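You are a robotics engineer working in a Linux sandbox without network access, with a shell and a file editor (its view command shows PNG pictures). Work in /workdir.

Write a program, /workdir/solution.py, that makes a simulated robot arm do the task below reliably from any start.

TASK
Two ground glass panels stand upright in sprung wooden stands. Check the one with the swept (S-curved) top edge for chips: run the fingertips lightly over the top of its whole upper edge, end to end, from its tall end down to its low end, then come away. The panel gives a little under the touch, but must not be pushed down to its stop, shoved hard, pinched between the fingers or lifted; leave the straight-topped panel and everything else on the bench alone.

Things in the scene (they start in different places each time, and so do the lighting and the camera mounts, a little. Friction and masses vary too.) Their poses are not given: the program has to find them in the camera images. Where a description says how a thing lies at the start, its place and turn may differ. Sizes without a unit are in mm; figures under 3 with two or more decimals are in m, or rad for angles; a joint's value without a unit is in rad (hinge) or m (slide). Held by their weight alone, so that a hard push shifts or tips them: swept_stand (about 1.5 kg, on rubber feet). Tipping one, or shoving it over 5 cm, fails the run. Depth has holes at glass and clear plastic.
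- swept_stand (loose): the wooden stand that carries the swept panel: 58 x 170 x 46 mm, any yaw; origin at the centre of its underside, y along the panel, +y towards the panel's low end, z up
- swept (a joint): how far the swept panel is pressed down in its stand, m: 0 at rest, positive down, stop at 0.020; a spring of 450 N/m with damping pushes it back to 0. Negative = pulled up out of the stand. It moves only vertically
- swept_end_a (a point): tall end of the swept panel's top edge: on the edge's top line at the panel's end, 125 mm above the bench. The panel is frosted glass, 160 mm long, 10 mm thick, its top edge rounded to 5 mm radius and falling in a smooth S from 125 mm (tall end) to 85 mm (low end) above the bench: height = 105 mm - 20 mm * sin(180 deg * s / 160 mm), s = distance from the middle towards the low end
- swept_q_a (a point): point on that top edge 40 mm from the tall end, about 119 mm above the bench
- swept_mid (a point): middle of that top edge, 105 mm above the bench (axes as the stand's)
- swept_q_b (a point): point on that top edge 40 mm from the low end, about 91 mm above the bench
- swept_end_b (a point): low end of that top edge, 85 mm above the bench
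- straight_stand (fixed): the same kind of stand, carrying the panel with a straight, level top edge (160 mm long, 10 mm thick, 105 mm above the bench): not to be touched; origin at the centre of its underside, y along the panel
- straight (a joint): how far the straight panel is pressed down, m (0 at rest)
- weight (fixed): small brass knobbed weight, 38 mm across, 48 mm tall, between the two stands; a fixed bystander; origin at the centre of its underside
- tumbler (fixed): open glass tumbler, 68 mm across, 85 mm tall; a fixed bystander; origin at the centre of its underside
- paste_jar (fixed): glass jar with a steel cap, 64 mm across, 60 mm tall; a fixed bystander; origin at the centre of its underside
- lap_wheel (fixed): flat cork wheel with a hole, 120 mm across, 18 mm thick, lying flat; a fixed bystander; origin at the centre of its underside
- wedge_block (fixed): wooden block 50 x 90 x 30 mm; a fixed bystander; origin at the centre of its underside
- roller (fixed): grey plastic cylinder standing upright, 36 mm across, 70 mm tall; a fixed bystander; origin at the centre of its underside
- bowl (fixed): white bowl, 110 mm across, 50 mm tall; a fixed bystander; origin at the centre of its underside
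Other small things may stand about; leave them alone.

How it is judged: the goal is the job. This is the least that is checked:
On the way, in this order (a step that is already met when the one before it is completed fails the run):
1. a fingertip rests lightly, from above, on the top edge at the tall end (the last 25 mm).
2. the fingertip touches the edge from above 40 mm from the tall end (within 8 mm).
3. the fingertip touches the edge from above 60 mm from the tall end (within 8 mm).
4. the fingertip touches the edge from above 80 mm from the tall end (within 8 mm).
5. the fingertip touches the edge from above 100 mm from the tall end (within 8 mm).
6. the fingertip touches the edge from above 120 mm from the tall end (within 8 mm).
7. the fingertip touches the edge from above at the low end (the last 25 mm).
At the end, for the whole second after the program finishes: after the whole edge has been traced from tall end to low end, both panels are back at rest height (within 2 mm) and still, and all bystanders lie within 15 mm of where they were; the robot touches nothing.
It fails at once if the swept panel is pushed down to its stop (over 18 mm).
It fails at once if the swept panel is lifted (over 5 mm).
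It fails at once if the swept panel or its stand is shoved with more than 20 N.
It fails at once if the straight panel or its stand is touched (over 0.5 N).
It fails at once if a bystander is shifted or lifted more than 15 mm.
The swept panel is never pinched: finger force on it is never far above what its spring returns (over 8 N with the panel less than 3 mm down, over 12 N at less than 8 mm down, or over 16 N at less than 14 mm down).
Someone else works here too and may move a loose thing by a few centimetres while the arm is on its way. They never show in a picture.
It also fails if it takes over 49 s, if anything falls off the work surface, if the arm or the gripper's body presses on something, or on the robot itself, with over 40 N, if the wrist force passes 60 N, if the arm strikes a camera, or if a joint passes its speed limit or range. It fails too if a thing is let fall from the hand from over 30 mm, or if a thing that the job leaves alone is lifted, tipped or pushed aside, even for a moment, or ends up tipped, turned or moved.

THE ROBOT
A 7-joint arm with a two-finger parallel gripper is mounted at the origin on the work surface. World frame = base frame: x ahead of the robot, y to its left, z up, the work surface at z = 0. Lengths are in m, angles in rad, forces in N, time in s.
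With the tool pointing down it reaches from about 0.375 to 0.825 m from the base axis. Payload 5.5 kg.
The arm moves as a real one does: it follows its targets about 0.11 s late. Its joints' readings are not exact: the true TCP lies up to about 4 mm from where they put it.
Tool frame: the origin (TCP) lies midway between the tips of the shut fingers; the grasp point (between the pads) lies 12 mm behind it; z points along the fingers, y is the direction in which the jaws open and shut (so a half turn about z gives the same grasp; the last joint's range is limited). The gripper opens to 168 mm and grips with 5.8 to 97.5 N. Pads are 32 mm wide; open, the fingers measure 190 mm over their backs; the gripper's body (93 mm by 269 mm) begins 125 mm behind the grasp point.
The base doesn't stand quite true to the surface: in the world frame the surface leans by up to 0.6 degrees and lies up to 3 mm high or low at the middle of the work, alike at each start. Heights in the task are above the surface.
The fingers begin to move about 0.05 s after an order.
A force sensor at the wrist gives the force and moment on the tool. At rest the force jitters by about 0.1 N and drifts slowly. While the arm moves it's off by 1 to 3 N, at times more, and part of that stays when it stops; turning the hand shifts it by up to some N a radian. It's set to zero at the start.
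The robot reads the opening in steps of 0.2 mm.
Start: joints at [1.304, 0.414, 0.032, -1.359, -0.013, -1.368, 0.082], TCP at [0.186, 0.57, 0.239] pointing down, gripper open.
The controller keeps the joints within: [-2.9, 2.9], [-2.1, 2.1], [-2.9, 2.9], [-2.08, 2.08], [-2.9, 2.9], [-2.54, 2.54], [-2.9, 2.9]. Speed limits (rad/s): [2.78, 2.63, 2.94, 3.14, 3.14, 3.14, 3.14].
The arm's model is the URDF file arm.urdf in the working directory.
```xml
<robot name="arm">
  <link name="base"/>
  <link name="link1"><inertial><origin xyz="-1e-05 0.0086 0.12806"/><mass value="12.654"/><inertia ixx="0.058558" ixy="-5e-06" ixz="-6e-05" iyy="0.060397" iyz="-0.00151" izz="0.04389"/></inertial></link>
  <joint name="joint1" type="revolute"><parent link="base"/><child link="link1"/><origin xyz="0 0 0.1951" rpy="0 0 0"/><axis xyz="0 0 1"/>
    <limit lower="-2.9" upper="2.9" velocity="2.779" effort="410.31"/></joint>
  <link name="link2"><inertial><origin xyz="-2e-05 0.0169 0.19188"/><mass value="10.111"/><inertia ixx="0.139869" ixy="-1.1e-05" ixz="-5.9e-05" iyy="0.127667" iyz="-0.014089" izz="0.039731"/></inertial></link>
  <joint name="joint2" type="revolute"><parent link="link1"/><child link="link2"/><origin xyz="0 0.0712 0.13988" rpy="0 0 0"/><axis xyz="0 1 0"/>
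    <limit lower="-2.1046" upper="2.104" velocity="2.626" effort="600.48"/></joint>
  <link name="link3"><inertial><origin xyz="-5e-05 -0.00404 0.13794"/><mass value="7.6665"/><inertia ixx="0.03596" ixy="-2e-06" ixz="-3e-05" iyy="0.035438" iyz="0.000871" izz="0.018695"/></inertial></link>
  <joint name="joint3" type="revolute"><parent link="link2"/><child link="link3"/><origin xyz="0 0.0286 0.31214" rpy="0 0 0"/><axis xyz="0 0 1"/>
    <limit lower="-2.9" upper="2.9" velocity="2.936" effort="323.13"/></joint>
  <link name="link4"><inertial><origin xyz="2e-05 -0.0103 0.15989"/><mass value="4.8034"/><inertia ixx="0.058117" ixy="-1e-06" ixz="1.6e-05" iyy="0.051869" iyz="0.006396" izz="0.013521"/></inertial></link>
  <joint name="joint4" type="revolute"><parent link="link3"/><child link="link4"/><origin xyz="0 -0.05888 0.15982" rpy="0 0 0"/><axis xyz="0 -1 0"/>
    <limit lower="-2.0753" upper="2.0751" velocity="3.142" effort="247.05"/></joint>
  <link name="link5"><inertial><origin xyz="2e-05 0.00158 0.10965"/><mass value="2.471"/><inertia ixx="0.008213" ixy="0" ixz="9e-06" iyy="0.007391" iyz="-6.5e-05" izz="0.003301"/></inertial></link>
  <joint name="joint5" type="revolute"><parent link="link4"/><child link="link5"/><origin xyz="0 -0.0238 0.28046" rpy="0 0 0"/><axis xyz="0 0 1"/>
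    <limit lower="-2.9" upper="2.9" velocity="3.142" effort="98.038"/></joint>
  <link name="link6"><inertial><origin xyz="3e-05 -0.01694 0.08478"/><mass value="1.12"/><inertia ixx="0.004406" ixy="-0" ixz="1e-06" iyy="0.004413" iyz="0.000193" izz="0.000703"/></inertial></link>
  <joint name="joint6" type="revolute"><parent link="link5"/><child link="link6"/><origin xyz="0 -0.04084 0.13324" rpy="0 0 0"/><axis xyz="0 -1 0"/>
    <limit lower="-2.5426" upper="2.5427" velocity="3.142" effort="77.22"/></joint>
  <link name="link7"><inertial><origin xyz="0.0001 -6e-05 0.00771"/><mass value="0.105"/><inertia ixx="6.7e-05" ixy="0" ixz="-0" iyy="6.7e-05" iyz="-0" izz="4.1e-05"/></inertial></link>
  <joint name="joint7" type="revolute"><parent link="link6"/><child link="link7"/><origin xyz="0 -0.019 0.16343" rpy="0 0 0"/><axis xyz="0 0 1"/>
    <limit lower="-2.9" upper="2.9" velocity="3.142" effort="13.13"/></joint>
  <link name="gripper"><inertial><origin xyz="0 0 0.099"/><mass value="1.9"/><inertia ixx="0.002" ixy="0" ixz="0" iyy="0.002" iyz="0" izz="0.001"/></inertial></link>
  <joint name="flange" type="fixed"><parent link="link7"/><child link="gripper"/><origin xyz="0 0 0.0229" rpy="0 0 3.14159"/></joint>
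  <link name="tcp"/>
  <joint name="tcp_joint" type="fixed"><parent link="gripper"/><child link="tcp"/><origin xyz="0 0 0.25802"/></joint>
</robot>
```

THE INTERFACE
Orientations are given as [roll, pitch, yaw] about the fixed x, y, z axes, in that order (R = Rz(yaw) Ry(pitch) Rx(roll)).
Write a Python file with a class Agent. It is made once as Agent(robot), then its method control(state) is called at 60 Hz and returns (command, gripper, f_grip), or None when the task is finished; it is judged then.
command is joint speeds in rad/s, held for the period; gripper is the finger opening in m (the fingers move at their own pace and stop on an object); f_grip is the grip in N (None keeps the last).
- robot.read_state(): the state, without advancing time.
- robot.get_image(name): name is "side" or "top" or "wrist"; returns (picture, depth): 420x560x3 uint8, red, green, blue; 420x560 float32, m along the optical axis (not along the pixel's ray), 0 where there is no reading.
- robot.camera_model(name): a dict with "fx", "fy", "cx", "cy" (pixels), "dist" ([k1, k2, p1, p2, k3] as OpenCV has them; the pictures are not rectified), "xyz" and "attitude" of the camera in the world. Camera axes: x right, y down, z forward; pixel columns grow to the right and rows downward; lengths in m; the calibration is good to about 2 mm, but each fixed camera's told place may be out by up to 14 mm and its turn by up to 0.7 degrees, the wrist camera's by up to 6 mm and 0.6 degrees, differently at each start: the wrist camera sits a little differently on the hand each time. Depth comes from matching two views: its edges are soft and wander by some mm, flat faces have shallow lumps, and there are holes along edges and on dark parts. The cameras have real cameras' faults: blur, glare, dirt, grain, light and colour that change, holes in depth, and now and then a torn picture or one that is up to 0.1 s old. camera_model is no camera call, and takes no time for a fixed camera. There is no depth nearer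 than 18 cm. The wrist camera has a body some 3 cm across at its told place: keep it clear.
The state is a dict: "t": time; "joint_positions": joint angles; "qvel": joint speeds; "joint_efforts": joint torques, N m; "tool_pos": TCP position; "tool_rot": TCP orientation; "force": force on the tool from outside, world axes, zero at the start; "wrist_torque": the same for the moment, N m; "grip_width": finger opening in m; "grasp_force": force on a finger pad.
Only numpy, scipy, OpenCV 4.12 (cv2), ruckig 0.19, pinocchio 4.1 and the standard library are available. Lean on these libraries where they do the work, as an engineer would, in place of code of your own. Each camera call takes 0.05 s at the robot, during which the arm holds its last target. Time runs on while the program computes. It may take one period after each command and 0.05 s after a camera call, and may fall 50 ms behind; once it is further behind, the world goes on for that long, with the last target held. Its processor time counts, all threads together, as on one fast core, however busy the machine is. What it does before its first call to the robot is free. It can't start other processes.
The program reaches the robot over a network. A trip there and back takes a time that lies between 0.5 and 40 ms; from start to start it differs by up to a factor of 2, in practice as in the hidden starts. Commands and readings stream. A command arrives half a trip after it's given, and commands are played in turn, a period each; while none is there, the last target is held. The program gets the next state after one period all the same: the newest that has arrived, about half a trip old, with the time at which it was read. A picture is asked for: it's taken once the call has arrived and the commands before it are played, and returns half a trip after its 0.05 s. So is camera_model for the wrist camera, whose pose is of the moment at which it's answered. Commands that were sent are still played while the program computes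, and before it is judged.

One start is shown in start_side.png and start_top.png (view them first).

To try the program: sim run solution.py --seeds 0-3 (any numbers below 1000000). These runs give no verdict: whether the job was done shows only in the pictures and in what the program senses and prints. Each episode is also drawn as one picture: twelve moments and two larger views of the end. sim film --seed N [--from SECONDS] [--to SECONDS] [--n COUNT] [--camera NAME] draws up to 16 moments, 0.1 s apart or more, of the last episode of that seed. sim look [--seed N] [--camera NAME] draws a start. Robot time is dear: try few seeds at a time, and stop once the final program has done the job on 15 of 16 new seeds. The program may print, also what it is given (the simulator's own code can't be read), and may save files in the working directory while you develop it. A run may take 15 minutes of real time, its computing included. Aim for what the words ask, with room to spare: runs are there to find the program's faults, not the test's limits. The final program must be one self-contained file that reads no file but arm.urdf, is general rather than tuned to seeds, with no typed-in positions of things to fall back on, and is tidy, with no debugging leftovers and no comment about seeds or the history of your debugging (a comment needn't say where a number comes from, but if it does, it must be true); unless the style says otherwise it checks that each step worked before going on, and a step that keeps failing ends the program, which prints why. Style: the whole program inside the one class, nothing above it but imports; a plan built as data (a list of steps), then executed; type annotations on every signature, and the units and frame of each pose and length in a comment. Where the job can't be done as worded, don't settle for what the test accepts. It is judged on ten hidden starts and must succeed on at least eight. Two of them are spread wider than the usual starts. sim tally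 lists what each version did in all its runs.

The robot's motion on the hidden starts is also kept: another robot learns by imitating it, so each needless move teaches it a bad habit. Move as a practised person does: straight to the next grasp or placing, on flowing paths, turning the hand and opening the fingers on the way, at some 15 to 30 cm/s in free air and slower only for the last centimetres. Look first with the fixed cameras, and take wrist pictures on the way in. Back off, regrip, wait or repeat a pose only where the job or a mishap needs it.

View /workdir/start_side.png

View /workdir/start_top.png

```bash
cd /workdir; ls -la; sim --help; sim run --help; sim look --help; nproc; python -V
```

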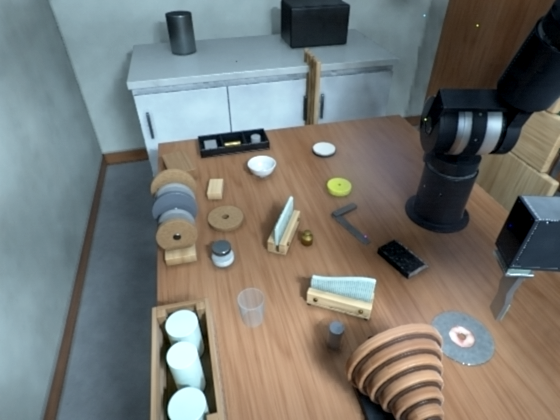

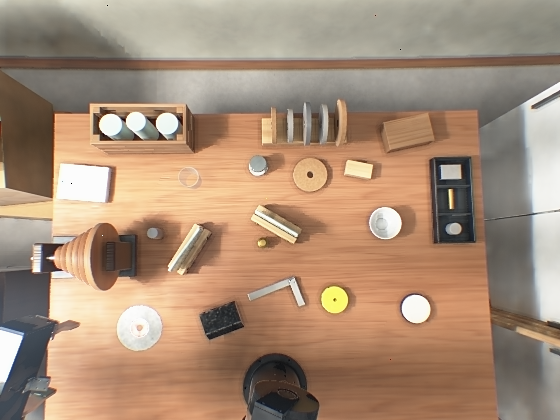

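```text
total 564
drwxr-xr-x  3 agent agent   4096 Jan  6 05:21 .
drwxr-xr-x 23 root  root    4096 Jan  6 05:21 ..
-rw-r--r--  1 agent agent   3487 Jan  1  1970 arm.urdf
drwxr-xr-x  2 agent agent   4096 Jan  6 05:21 pics
-rw-r--r--  1 agent agent 291589 Jan  1  1970 start_side.png
-rw-r--r--  1 agent agent 263489 Jan  1  1970 start_top.png
usage: sim [-h] {run,look,film,tally} ...

positional arguments:
  {run,look,film,tally}

options:
  -h, --help            show this help message and exit
usage: sim run [-h] [--seeds SEEDS] [--film] program

positional arguments:
  program

options:
  -h, --help     show this help message and exit
  --seeds SEEDS
  --film
usage: sim look [-h] [--seed SEED] [--camera CAMERA]

options:
  -h, --help       show this help message and exit
  --seed SEED
  --camera CAMERA
4
Python 3.13.15
```

```bash
cd /workdir; mkdir -p data; cat > probe.py <<'E'
import numpy as np, pickle, time, os
class Agent:
    def __init__(s, robot):
        s.r=robot
        d={}
        for n in ['top','side','wrist']:
            d[n]=[robot.get_image(n) for _ in range(2)]
            d[n+'_m']=robot.camera_model(n)
        d['st']=robot.read_state()
        print({k:v for k,v in d.items() if k.endswith('_m') or k=='st'})
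        k=len(os.listdir('data'))
        pickle.dump(d,open(f'data/p{k}.pkl','wb'))
        print('saved',k)
    def control(s,st): return None
E
sim run probe.py --seeds 0-0; sim run probe.py --seeds 1-5 | cut -c1-200; ls data pics; python -c "import matplotlib; print('mpl')"
```

```text
seed 0: ran (1.62 s)
  peaks (forces smoothed over 0.04 s; joint_speed as a share of its limit): {'wrist_N': 0.08, 'joint_speed': 0.0}
  printed:
    {'top_m': {'fx': 358.05, 'fy': 358.05, 'cx': 282.21250000000003, 'cy': 221.6625, 'dist': array([0.0384, 0.    , 0.    , 0.    , 0.    ]), 'xyz': array([ 0.45637689, -0.03354129,  1.23326542]), 'attitude': array([-3.03400437,  0.00304977, -1.58382584])}, 'side_m': {'fx': 381.5233333333333, 'fy': 381.5233333333333, 'cx': 279.5, 'cy': 209.5, 'dist': array([-0.05,  0.06,  0.  ,  0.  ,  0.  ]), 'xyz': array([0.76366185, 0.83561559, 0.80931811]), 'attitude': array([-2.25452693, -0.03106657,  2.95252957])}, 'wrist_m': {'fx': 234.94916666666668, 'fy': 234.94916666666668, 'cx': 279.5, 'cy': 209.5, 'dist': array([0., 0., 0., 0., 0.]), 'xyz': array([0.19015722, 0.65509771, 0.47553623]), 'attitude': array([ 2.90915141e+00,  6.06070448e-04, -3.15805963e-01])}, 'st': {'t': 0.3167, 'joint_positions': array([ 1.30450854,  0.41456812,  0.03215797, -1.35975435, -0.01311975,
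           -1.36839279,  0.08149996]), 'qvel': array([ 0.00068847,  0.00113352, -0.00242922, -0.00023121, -0.00064032,
           -0.00011139,  0.000695  ]), 'joint_efforts': array([-5.55894281e-01, -9.58030112e+01, -3.93421533e+00,  3.73228702e+01,
           -1.81477653e+00, -4.00183538e-02,  2.73982090e-03]), 'tool_pos': array([0.18619712, 0.57011374, 0.23799934]), 'tool_rot': array([-3.14156576e+00,  9.19934263e-04,  1.25509346e+00]), 'force': array([-0.04000843, -0.13606081,  0.01830947]), 'wrist_torque': array([ 0.00296846, -0.00168077, -0.00083775]), 'grasp_force': 0.0, 'grip_width': 0.167606}}
    saved 0
1 run
seed 1: ran (1.61 s)
  peaks (forces smoothed over 0.04 s; joint_speed as a share of its limit): {'wrist_N': 0.08, 'joint_speed': 0.0}
  printed:
    {'top_m': {'fx': 358.05, 'fy': 358.05, 'cx': 282.21250000000003, 'cy': 221.6625, 'dist': array([0.0384, 0.    , 0.    , 0.    , 0.    ]), 'xyz': array([ 0.42820536, -0.02033686,  1.24889861]), 'at
           -1.3683946 ,  0.08149718]), 'qvel': array([ 0.00128051,  0.00076088, -0.00056567, -0.00139434, -0.0009325 ,
           -0.00072553, -0.00128808]), 'joint_efforts': array([-5.51832226e-01, -9.56442084e+01, -3.92899253e+00,  3.72677632e+01,
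           -1.81602360e+00, -4.56280635e-02, -1.89072653e-03]), 'tool_pos': array([0.18620247, 0.57011429, 0.23800444]), 'tool_rot': array([-3.14156611e+00,  9.11741274e-04,  1.25508840e+00]), 'force'
    saved 4
seed 2: ran (1.61 s)
  peaks (forces smoothed over 0.04 s; joint_speed as a share of its limit): {'wrist_N': 0.08, 'joint_speed': 0.0}
  printed:
    {'top_m': {'fx': 358.05, 'fy': 358.05, 'cx': 282.21250000000003, 'cy': 221.6625, 'dist': array([0.0384, 0.    , 0.    , 0.    , 0.    ]), 'xyz': array([ 0.44660496, -0.00775877,  1.26463296]), 'at
           -1.36839661,  0.08150267]), 'qvel': array([ 0.00024248, -0.00014929,  0.00113277, -0.00061335,  0.00108572,
            0.00125133,  0.00040934]), 'joint_efforts': array([-5.61428560e-01, -9.56406365e+01, -3.93686479e+00,  3.72689282e+01,
           -1.81272785e+00, -4.09891196e-02,  2.01059650e-03]), 'tool_pos': array([0.18620189, 0.57011206, 0.23800206]), 'tool_rot': array([-3.14156996e+00,  9.18584277e-04,  1.25508609e+00]), 'force'
    saved 3
seed 3: ran (1.62 s)
  peaks (forces smoothed over 0.04 s; joint_speed as a share of its limit): {'wrist_N': 0.08, 'joint_speed': 0.0}
  printed:
    {'top_m': {'fx': 358.05, 'fy': 358.05, 'cx': 282.21250000000003, 'cy': 221.6625, 'dist': array([0.0384, 0.    , 0.    , 0.    , 0.    ]), 'xyz': array([ 0.4597319 , -0.02324572,  1.26146461]), 'at
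           -1.36839043,  0.08149841]), 'qvel': array([-0.00180437,  0.00029585, -0.00036504, -0.00029727, -0.00028641,
            0.00018526, -0.00020772]), 'joint_efforts': array([-5.54688178e-01, -9.57996287e+01, -3.93357542e+00,  3.73232765e+01,
           -1.82289308e+00, -4.15873402e-02,  4.13250603e-03]), 'tool_pos': array([0.18620172, 0.57011454, 0.23800178]), 'tool_rot': array([-3.14156813e+00,  9.13040539e-04,  1.25508922e+00]), 'force'
    saved 1
seed 4: ran (1.62 s)
  peaks (forces smoothed over 0.04 s; joint_speed as a share of its limit): {'wrist_N': 0.08, 'joint_speed': 0.0}
  printed:
    {'top_m': {'fx': 358.05, 'fy': 358.05, 'cx': 282.21250000000003, 'cy': 221.6625, 'dist': array([0.0384, 0.    , 0.    , 0.    , 0.    ]), 'xyz': array([ 0.4323753 , -0.03381463,  1.24638018]), 'at
           -1.36839366,  0.08150169]), 'qvel': array([ 1.75975366e-05, -3.33326686e-04,  5.97324865e-04, -2.16196783e-04,
            4.00964594e-04, -1.01514795e-03, -7.63740835e-04]), 'joint_efforts': array([-5.55629435e-01, -9.58078373e+01, -3.93669348e+00,  3.73258957e+01,
           -1.81383635e+00, -4.19258397e-02,  1.48187253e-03]), 'tool_pos': array([0.18620042, 0.57011469, 0.23800657]), 'tool_rot': array([-3.14156578e+00,  9.07931929e-04,  1.25508680e+00]), 'force'
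    saved 2
seed 5: ran (1.61 s)
  peaks (forces smoothed over 0.04 s; joint_speed as a share of its limit): {'wrist_N': 0.08, 'joint_speed': 0.0}
  printed:
    {'top_m': {'fx': 358.05, 'fy': 358.05, 'cx': 282.21250000000003, 'cy': 221.6625, 'dist': array([0.0384, 0.    , 0.    , 0.    , 0.    ]), 'xyz': array([ 0.44404213, -0.01165227,  1.23742781]), 'at
           -1.36840062,  0.08149809]), 'qvel': array([-0.00049713,  0.00141555, -0.00035454, -0.00055748, -0.00026063,
            0.00061238, -0.00124622]), 'joint_efforts': array([-5.63994598e-01, -9.56398787e+01, -3.93247693e+00,  3.72685606e+01,
           -1.80870358e+00, -4.30480185e-02, -1.03611865e-03]), 'tool_pos': array([0.18620404, 0.57010941, 0.23800256]), 'tool_rot': array([-3.14157164e+00,  9.21888665e-04,  1.25508689e+00]), 'force'
    saved 5
5 run
data:
p0.pkl
p1.pkl
p2.pkl
p3.pkl
p4.pkl
p5.pkl

pics:
Traceback (most recent call last):
  File "<string>", line 1, in <module>
    import matplotlib; print('mpl')
    ^^^^^^^^^^^^^^^^^
ModuleNotFoundError: No module named 'matplotlib'
```

```bash
cd /workdir; cat > vis.py <<'E'
import numpy as np, pickle, cv2
from scipy.spatial.transform import Rotation as Ro
def cloud(dep,m):
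    K=np.array([[m['fx'],0,m['cx']],[0,m['fy'],m['cy']],[0,0,1]])
    u,v=np.meshgrid(np.arange(560),np.arange(420))
    xy=cv2.undistortPoints(np.stack([u,v],-1).reshape(-1,1,2).astype(np.float32),K,np.array(m['dist'])).reshape(420,560,2)
    r=np.dstack([xy,np.ones((420,560))])@Ro.from_euler('xyz',m['attitude']).as_matrix().T
    return m['xyz']+r*dep[...,None]
def hm(dep,m):
    P=cloud(dep,m); h=cv2.applyColorMap(np.clip((P[...,2]+.02)/.16*255,0,255).astype(np.uint8),cv2.COLORMAP_TURBO); h[dep==0]=0
    return h
if __name__=='__main__':
  for n,sl in [('top',np.s_[110:340,100:420]),('side',np.s_[150:380,160:480])]:
    rows=[]
    for k in range(6):
        d=pickle.load(open(f'data/p{k}.pkl','rb'))
        im,dep=d[n][0]
        rows.append(cv2.resize(np.hstack([im[...,::-1][sl],hm(dep,d[n+'_m'])[sl]]),None,fx=1.6,fy=1.6,interpolation=cv2.INTER_CUBIC))
    cv2.imwrite(f'v_{n}.png',np.hstack([np.vstack(rows[:3]),np.vstack(rows[3:])]))
  d=pickle.load(open(f'data/p0.pkl','rb'));im,dep=d['wrist'][0]
  cv2.imwrite('v_w.png',np.hstack([im[...,::-1],hm(dep,d['wrist_m'])]))
E
python vis.py
```

View /workdir/v_top.png

View /workdir/v_side.png

View /workdir/v_w.png

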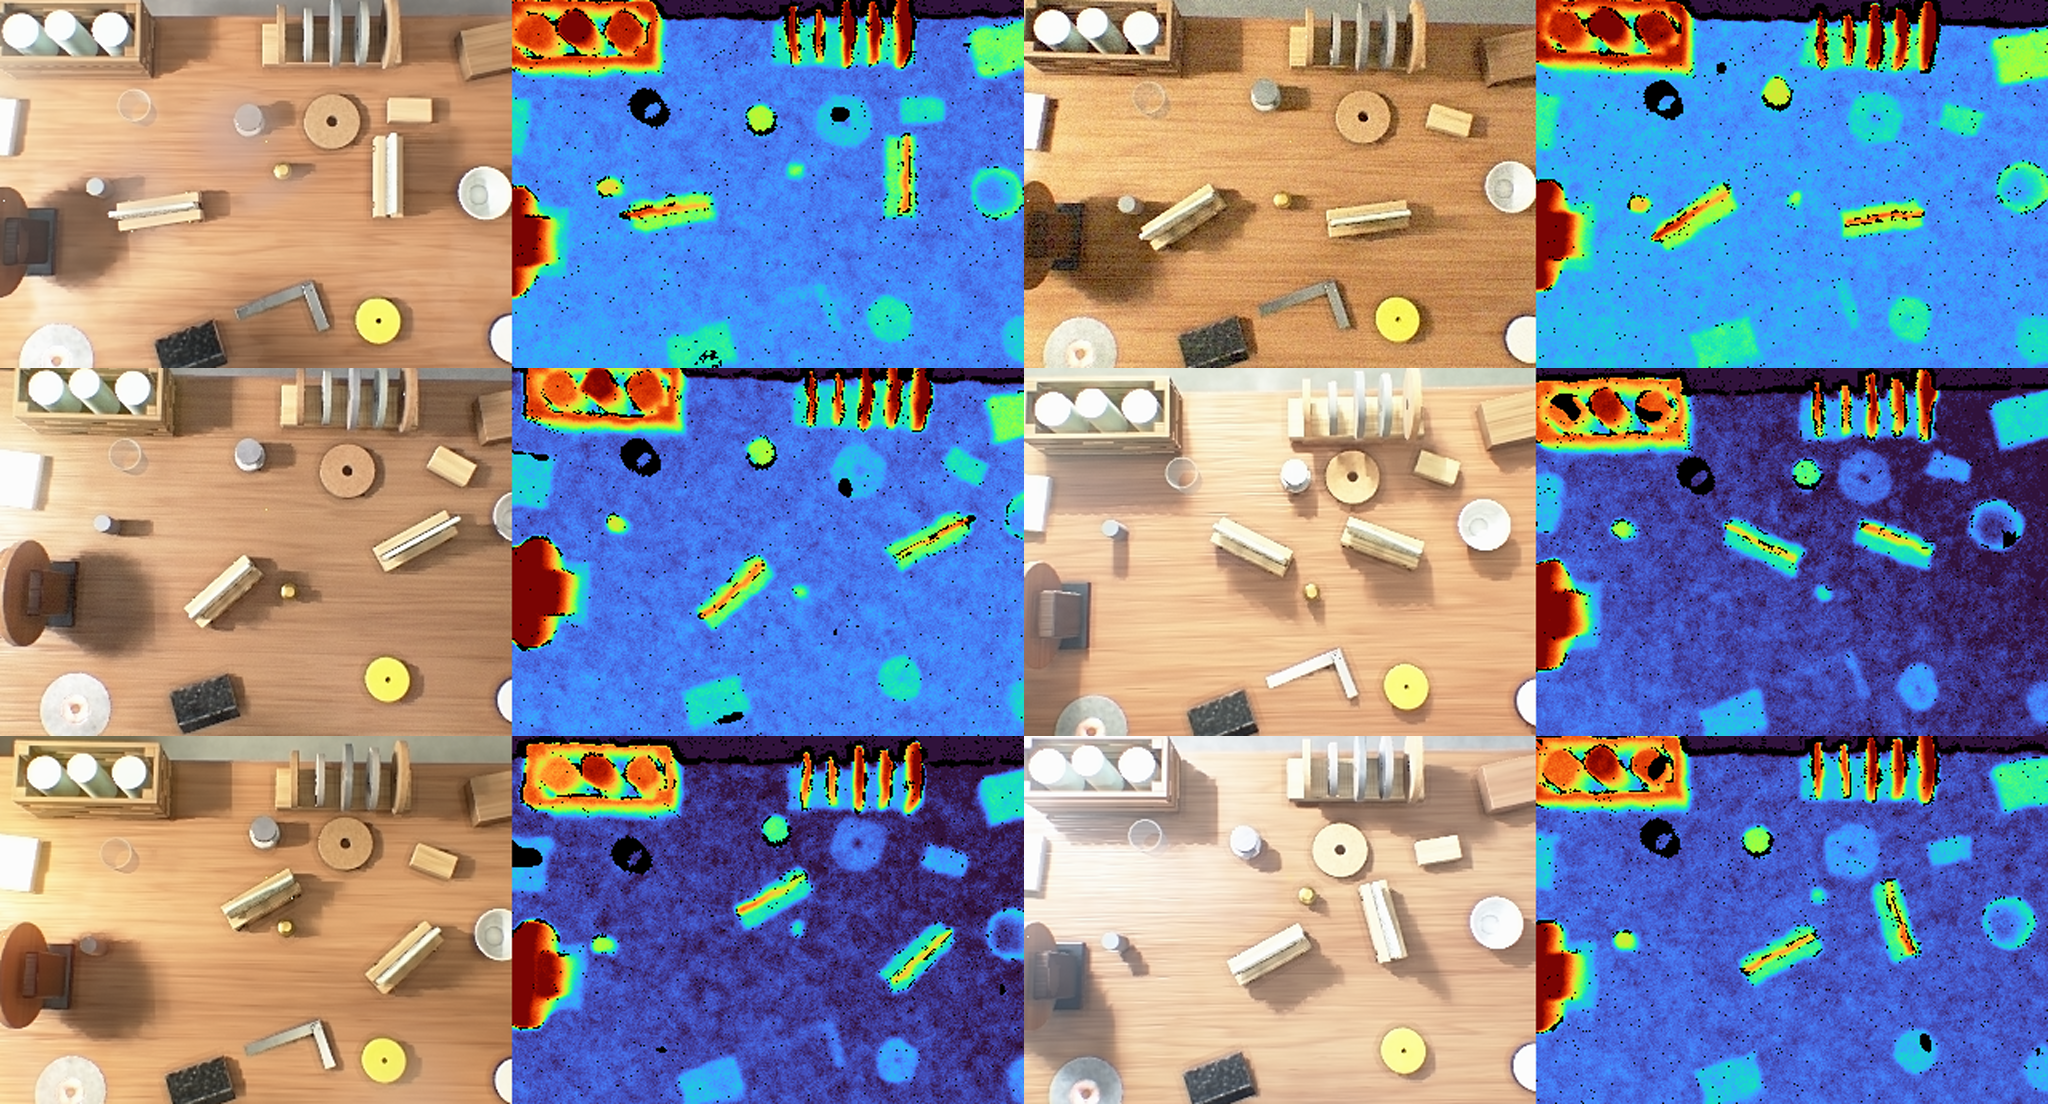

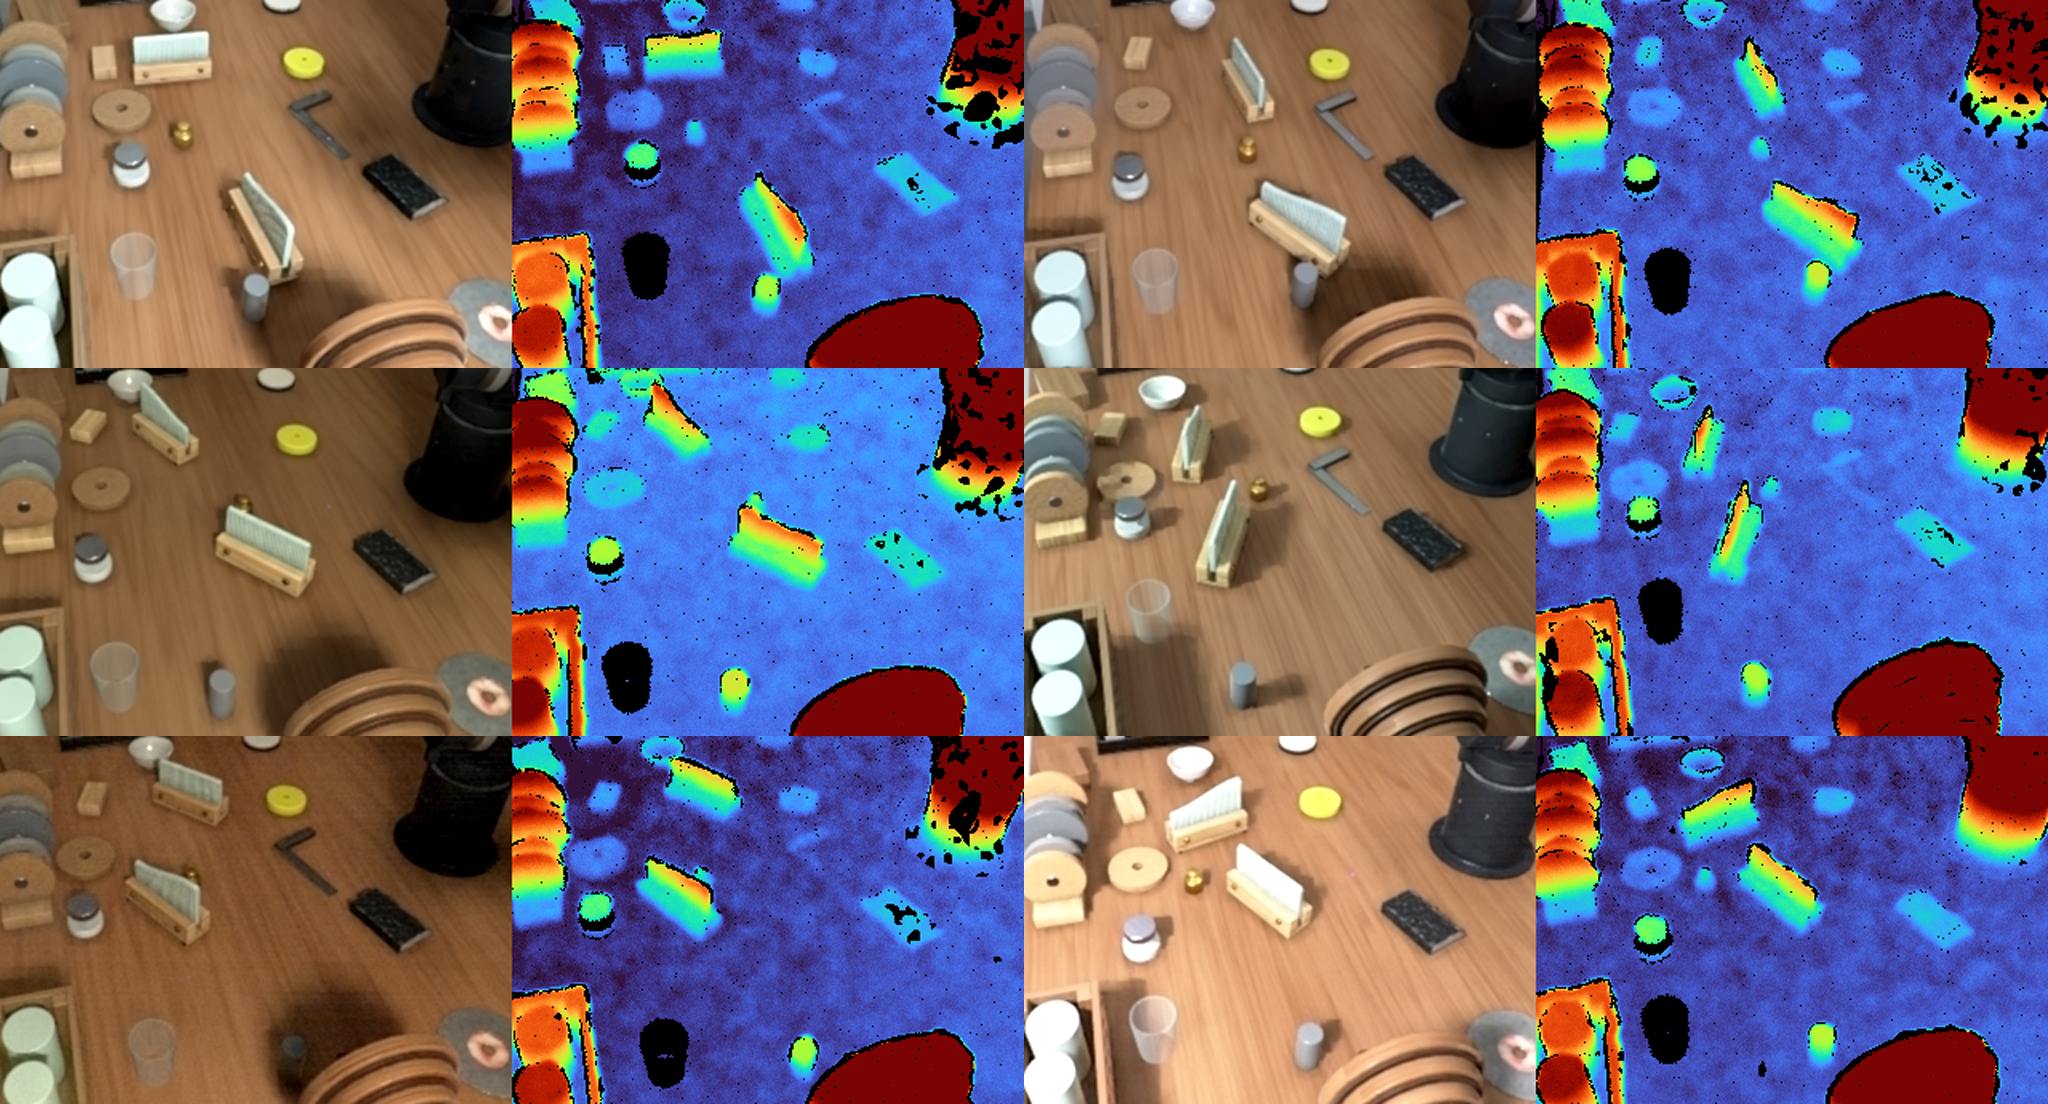

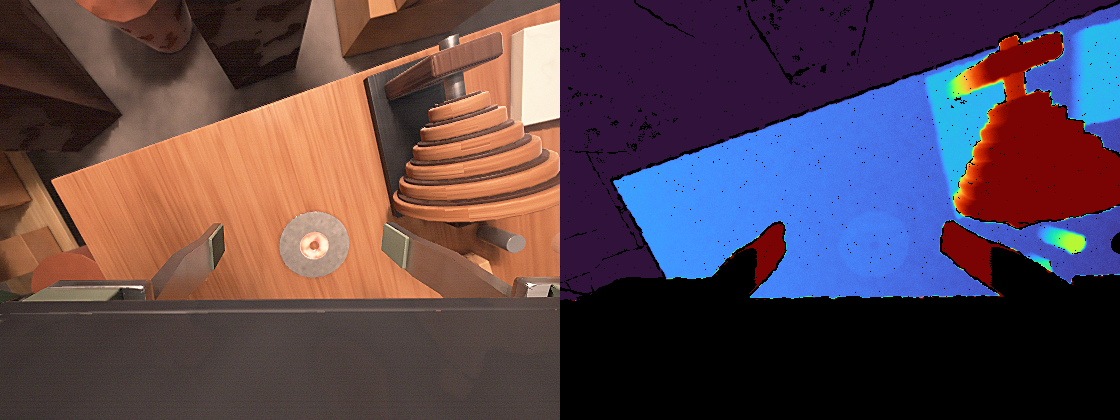

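```bash
cd /workdir; cat > v2.py <<'E'
from vis import *
ims=[]
for k in range(6):
    d=pickle.load(open(f'data/p{k}.pkl','rb'))
    H=np.zeros((300,450))
    for n in ['top','side']:
        dep=d[n][0][1]; P=cloud(dep,d[n+'_m'])[dep>0]
        i=((1.1-P[:,0])/.004).astype(int); j=((.9-P[:,1])/.004).astype(int)
        ok=(i>=0)&(i<300)&(j>=0)&(j<450)
        np.maximum.at(H,(i[ok],j[ok]),P[ok,2])
        c=P[(P[:,0]>.33)&(P[:,0]<.7)&(P[:,1]>.3)&(P[:,1]<.7)&(P[:,2]>.16)]
        print(k,n,np.percentile(c,[.3,99.7],axis=0).round(3).tolist())
    im=cv2.applyColorMap(np.clip(H/.35*255,0,255).astype(np.uint8),cv2.COLORMAP_TURBO)
    im[25::25,:]//=2; im[:,::25]//=2
    ims.append(cv2.resize(im,None,fx=1.5,fy=1.5,interpolation=0))
    st=d['st'];Rt=Ro.from_euler('xyz',st['tool_rot']).as_matrix();m=d['wrist_m']
    print(Rt.T@(m['xyz']-st['tool_pos']),Ro.from_matrix(Rt.T@Ro.from_euler('xyz',m['attitude']).as_matrix()).as_euler('xyz',True))
    dep=d['wrist'][0][1];P=(cloud(dep,m)-st['tool_pos'])@Rt
    F=P[(dep>0)&(np.abs(P[...,0])<.04)&(P[...,2]<.02)&(np.abs(P[...,1])<.13)]
    for s in(1,-1):print('  finger',np.percentile(F[F[:,1]*s>0],[1,50,99],axis=0).round(4).tolist())
cv2.imwrite('v.png',np.vstack([np.hstack(ims[:3]),np.hstack(ims[3:])]))
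E
python v2.py; sim look --seed 0 --camera front
```

View /workdir/v.png

```text
0 top [[0.33, 0.477, 0.16], [0.555, 0.699, 0.493]]
0 side [[0.367, 0.499, 0.16], [0.538, 0.625, 0.221]]
[ 0.08179493 -0.02262822 -0.23761163] [-1.32651936e+01 -3.31899638e-02  9.00058750e+01]
  finger [[-0.0276, 0.0852, -0.0735], [-0.0005, 0.0895, -0.0464], [0.0129, 0.115, 0.006]]
  finger [[-0.0285, -0.1068, -0.0736], [0.0001, -0.0846, -0.0481], [0.0124, -0.081, 0.0027]]
1 top [[0.359, 0.496, 0.161], [0.546, 0.624, 0.231]]
1 side [[0.367, 0.508, 0.16], [0.549, 0.631, 0.229]]
[ 0.081797   -0.02263461 -0.23760581] [-1.32655872e+01 -3.33348539e-02  9.00056245e+01]
  finger [[-0.0189, 0.0838, -0.0728], [0.002, 0.0877, -0.0496], [0.0162, 0.1104, -0.0009]]
  finger [[-0.0256, -0.1042, -0.0732], [0.0042, -0.0858, -0.0483], [0.0166, -0.0819, 0.0067]]
2 top [[0.362, 0.511, 0.16], [0.539, 0.623, 0.218]]
2 side [[0.364, 0.495, 0.16], [0.54, 0.617, 0.22]]
[ 0.08179394 -0.02263347 -0.23759817] [-1.32658813e+01 -3.31905817e-02  9.00054936e+01]
  finger [[-0.0164, 0.0832, -0.0719], [0.0047, 0.0881, -0.0459], [0.0184, 0.1118, 0.0058]]
  finger [[-0.0271, -0.1052, -0.0721], [0.0048, -0.0863, -0.0463], [0.0173, -0.0822, 0.0085]]
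3 top [[0.33, 0.477, 0.16], [0.556, 0.699, 0.501]]
3 side [[0.33, 0.512, 0.16], [0.561, 0.636, 0.49]]
[ 0.08180091 -0.02264079 -0.23759713] [-1.32652696e+01 -3.34396906e-02  9.00054451e+01]
  finger [[-0.0286, 0.0849, -0.0738], [-0.0022, 0.0889, -0.0477], [0.0114, 0.1107, 0.0007]]
  finger [[-0.0275, -0.1098, -0.0736], [-0.0004, -0.0854, -0.0473], [0.0119, -0.0811, 0.01]]
4 top [[0.349, 0.524, 0.16], [0.526, 0.646, 0.224]]
4 side [[0.369, 0.502, 0.16], [0.545, 0.621, 0.225]]
[ 0.081795   -0.02263612 -0.23760086] [-1.32656617e+01 -3.32191582e-02  9.00055778e+01]
  finger [[-0.0263, 0.0795, -0.0736], [-0.0, 0.084, -0.0478], [0.0137, 0.1029, 0.0018]]
  finger [[-0.0291, -0.1085, -0.0734], [0.0011, -0.0905, -0.048], [0.0137, -0.0861, 0.0049]]
5 top [[0.331, 0.502, 0.16], [0.542, 0.623, 0.434]]
5 side [[0.368, 0.503, 0.16], [0.542, 0.623, 0.223]]
[ 0.08180216 -0.02264162 -0.23760027] [-1.32650803e+01 -3.35360331e-02  9.00054911e+01]
  finger [[-0.0189, 0.0849, -0.0714], [0.0065, 0.0894, -0.0466], [0.0202, 0.115, 0.006]]
  finger [[-0.0215, -0.1088, -0.0717], [0.0091, -0.0844, -0.045], [0.0212, -0.0801, 0.0093]]
refused: cameras: side, top, wrist
```

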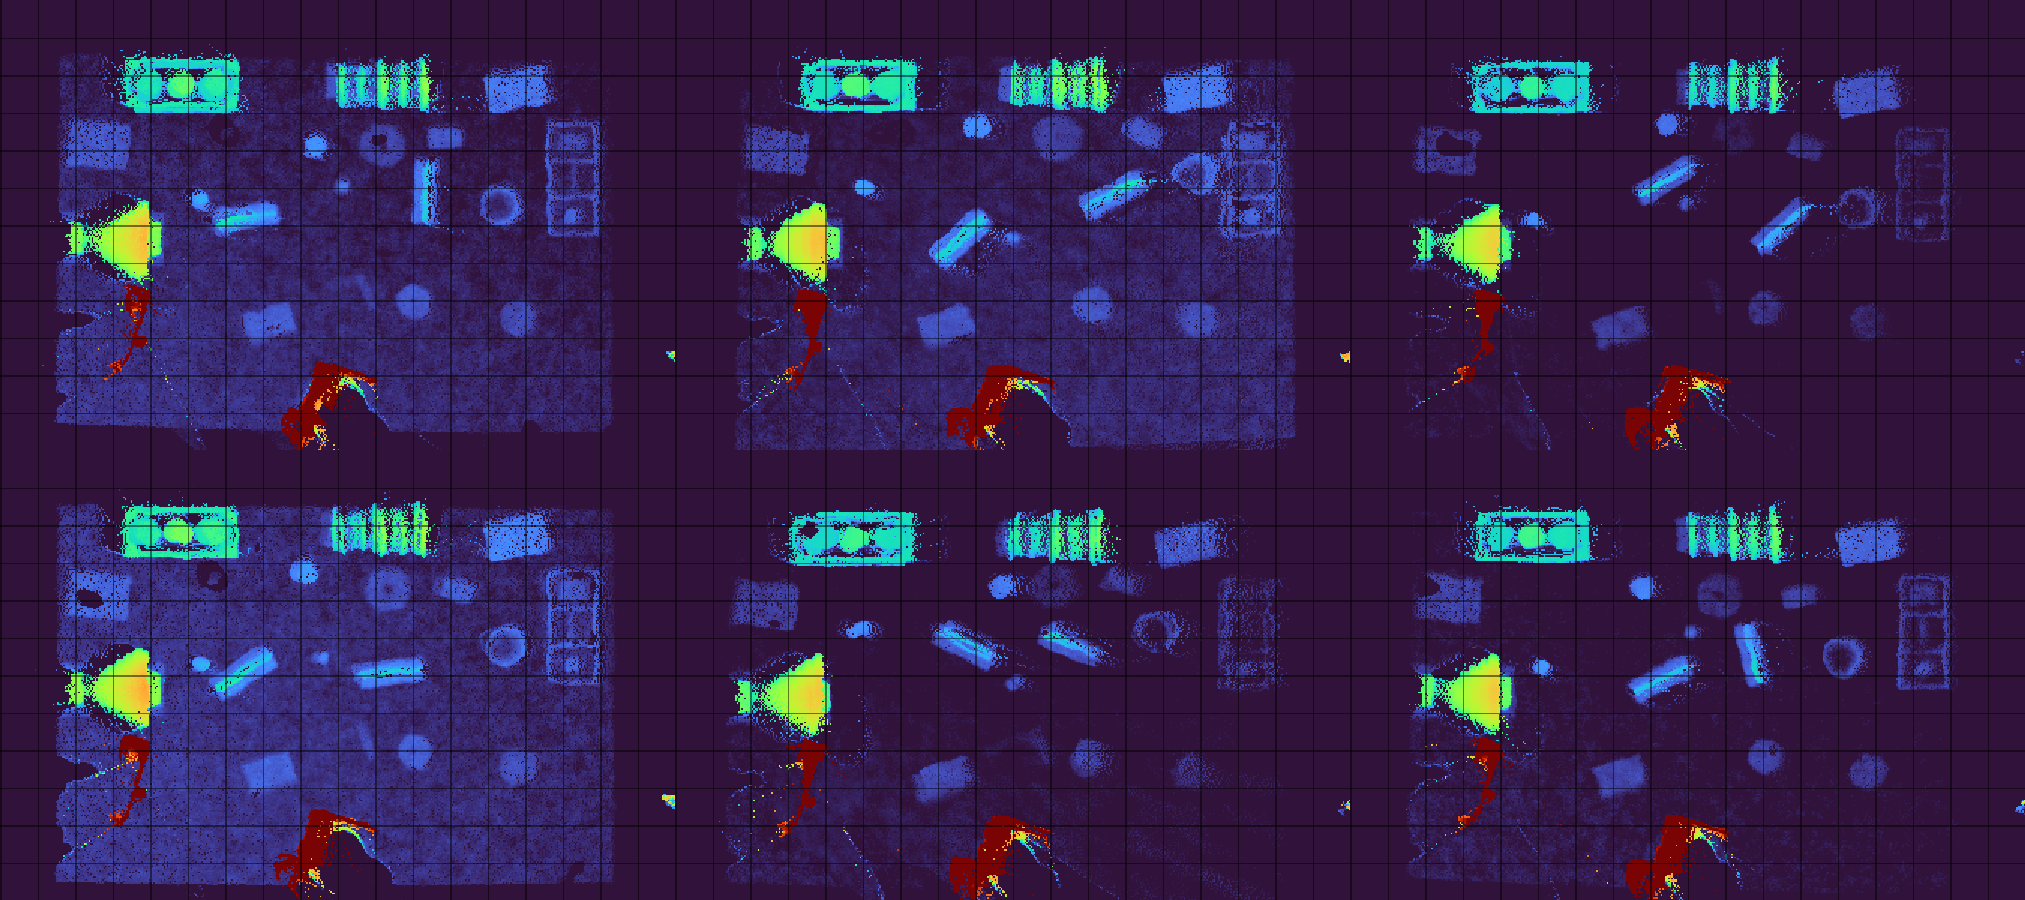

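```bash
cd /workdir; cat > v3.py <<'E'
from vis import *
import time
from scipy.optimize import least_squares
def level(P):
    Q=P[(np.abs(P[:,2])<.04)&(np.hypot(P[:,0],P[:,1])<.85)][::7]
    A=np.c_[Q[:,:2],np.ones(len(Q))]; c=np.array([0,0,np.median(Q[:,2])])
    for tol in(.02,.01,.006,.005):
        k=np.abs(Q[:,2]-A@c)<tol; c=np.linalg.lstsq(A[k],Q[k,2],rcond=None)[0]
    P=P.copy();P[:,2]-=P[:,:2]@c[:2]+c[2];return P,c
def local(P,p):
    c,s=np.cos(p[2]),np.sin(p[2]);d=P[:,:2]-p[:2]
    return d@[c,s],d@[-s,c]
def cands(P,cen,half,yaws,n=2,cell=.005):
    N=int(2*half/cell); ij=((P[:,:2]-cen+half)/cell).astype(int);ok=((ij>=0)&(ij<N)).all(1)
    H=np.full((N,N),-1,np.float32);np.maximum.at(H,tuple(ij[ok].T),P[ok,2].astype(np.float32))
    L=[((H>a)&(H<=b)).astype(np.float32) for a,b in((-.02,.022),(.022,.075),(.065,.14))]
    g=np.mgrid[-22:23,-22:23].reshape(2,-1).T*cell
    S=[]
    for y in yaws:
        s,t=np.abs(local(g,np.array([0,0,y])))
        K=[(s<.105)&(t<.05)&((s>.093)|(t>.037)),(s<.08)&(t>.012)&(t<.027),(s<.075)&(t<.005)]
        S.append(sum(cv2.filter2D(l,-1,(k/k.sum()).reshape(45,45).astype(np.float32)) for l,k in zip(L,K))/3)
    S=np.array(S);out=[]
    for _ in range(n):
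        a,i,j=np.unravel_index(S.argmax(),S.shape);out.append((S[a,i,j],np.r_[cen-half+(np.array([i,j])+.5)*cell,yaws[a]]))
        S[:,max(i-12,0):i+13,max(j-12,0):j+13]=0
    return out
def fit(P,p):
    s,t=local(P,p);Q=P[(np.abs(s)<.11)&(np.abs(t)<.055)&(P[:,2]>.02)&(P[:,2]<.15)]
    def res(p):
        s,t=local(Q,p);z=Q[:,2]
        def box(*d):
            d=np.array(d);return np.linalg.norm(np.maximum(d,0),axis=0)+np.minimum(d.max(0),0)
        a=box(np.abs(s)-.085,np.abs(t)-.029,z-.046);b=box(np.abs(s)-.08,np.abs(t)-.005,z-.125)
        return np.minimum(a,b)
    p=least_squares(res,p,loss='cauchy',f_scale=.004,x_scale=[1,1,15],max_nfev=15).x
    s,t=local(Q,p);c=np.arange(-.06,.061,.015);h=[]
    for x in c:
        z=Q[(np.abs(s-x)<.0075)&(np.abs(t)<.014),2];h.append(np.sort(z)[-3:].mean() if len(z)>3 else np.nan)
    h=np.array(h);k=np.isfinite(h)
    return p,np.polyfit(-np.sin(np.pi*c[k]/.16),h[k],1),h
for k in range(6):
    d=pickle.load(open(f'data/p{k}.pkl','rb'))
    C={n:level(np.vstack([cloud(d[n][i][1],d[n+'_m'])[d[n][i][1]>0] for i in (0,)]))[0] for n in('top','side')}
    t=time.time();cs=cands(C['top'],np.array([0,0]),.85,np.arange(18)*np.pi/18,4);print(k,time.time()-t,[round(float(c[0]),2) for c in cs])
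    for sc,p in cs[:2]:
        for n in C:
            q,a,h=fit(C[n],p);print('  ',n,p.round(3),q.round(3),(a*1e3).round(1),(h*1e3).round())
E
python v3.py
```

```text
0 0.27106285095214844 [0.97, 0.95, 0.69, 0.68]
   top [ 0.593 -0.237  0.   ] [ 0.591 -0.236 -0.053] [ 1.1 97.3] [ 99.  95.  98.  99. 100.  94.  98.  97.  95.]
   side [ 0.593 -0.237  0.   ] [ 0.577 -0.236 -0.024] [-1.3 96.6] [96. 98. 95. 94. 95. 96. 99. 98. 98.]
   top [0.523 0.243 1.745] [0.522 0.246 1.727] [-18.   98.2] [ 81.  80.  89.  96.  99. 108. 108. 112. 111.]
   side [0.523 0.243 1.745] [0.518 0.244 1.71 ] [-21.2  99.5] [ 78.  83.  89.  94.  99. 106. 111. 116. 118.]
1 0.26523566246032715 [0.96, 0.93, 0.64, 0.63]
   top [0.462 0.138 2.269] [0.464 0.134 2.33 ] [-0.7 97.1] [99. 96. 93. 97. 99. 97. 97. 97. 98.]
   side [0.462 0.138 2.269] [0.466 0.145 2.335] [-0.4 99.7] [101.  98.  99. 101. 100.  99. 102. 101.  98.]
   top [ 0.583 -0.277  2.094] [ 0.584 -0.279  2.087] [16.8 90.2] [106. 104.  97.  97.  87.  86.  83.  79.  72.]
   side [ 0.583 -0.277  2.094] [ 0.584 -0.265  2.051] [19.8 98.4] [115. 114. 112. 108.  95.  89.  86.  84.  82.]
2 0.272158145904541 [0.98, 0.96, 0.66, 0.62]
   top [ 0.493 -0.247  2.269] [ 0.494 -0.249  2.314] [-0.9 96.6] [94. 98. 96. 96. 99. 96. 95. 97. 99.]
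   side [ 0.493 -0.247  2.269] [ 0.502 -0.262  2.31 ] [ 3.4 98.8] [ 99. 101. 101. 102. 103. 100.  94.  95.  94.]
   top [0.622 0.057 2.094] [0.619 0.062 2.109] [-17.5  99.9] [ 85.  86.  89.  95.  99. 106. 109. 114. 116.]
   side [0.622 0.057 2.094] [0.623 0.046 2.116] [-16.1 102.5] [ 86.  91.  92.  99. 103. 107. 112. 115. 117.]
3 0.26607489585876465 [0.93, 0.91, 0.7, 0.66]
   top [ 0.507 -0.147  1.745] [ 0.507 -0.147  1.701] [-1.8 93.6] [86. 92. 93. 95. 98. 99. 98. 93. 89.]
   side [ 0.507 -0.147  1.745] [ 0.51  -0.131  1.697] [-2.5 93.9] [91. 92. 95. 93. 92. 93. 95. 97. 97.]
   top [0.507 0.247 2.094] [0.506 0.248 2.167] [-19.8  99.6] [ 80.  81.  91.  96. 101. 107. 110. 114. 116.]
   side [0.507 0.247 2.094] [0.51  0.257 2.18 ] [-17.5 100.7] [ 84.  88.  91.  96. 100. 105. 111. 115. 116.]
4 0.26356029510498047 [0.95, 0.94, 0.68, 0.65]
   top [ 0.578 -0.157  1.222] [ 0.58  -0.152  1.195] [-17.8  99.6] [ 81.  85.  93.  94. 100. 106. 108. 113. 116.]
   side [ 0.578 -0.157  1.222] [ 0.586 -0.176  1.202] [-26.4  90.9] [ 59.  73.  81.  82.  92. 100. 107. 108. 115.]
   top [0.578 0.133 1.047] [0.579 0.132 1.104] [ 0.6 96.2] [95. 99. 96. 95. 97. 97. 94. 95. 97.]
   side [0.578 0.133 1.047] [0.584 0.107 1.083] [-1.8 97.1] [ 91.  95.  99. 100.  97.  98.  97.  98.  98.]
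5 0.2618553638458252 [0.94, 0.89, 0.67, 0.66]
   top [0.493 0.073 2.094] [0.49  0.073 2.038] [-2.1 97.1] [ 94.  97.  99.  95.  94.  98.  98. 100.  99.]
   side [0.493 0.073 2.094] [0.49  0.064 2.042] [  1.  100.4] [101. 100. 104. 100.  98. 102. 102.  99.  97.]
   top [ 0.563 -0.172  0.175] [ 0.559 -0.172  0.242] [19.5 97.3] [119. 113. 111. 103.  88.  89.  86.  83.  85.]
   side [ 0.563 -0.172  0.175] [ 0.552 -0.178  0.243] [ 15.9 100.6] [114. 111. 109. 105. 104. 100.  92.  88.  81.]
```

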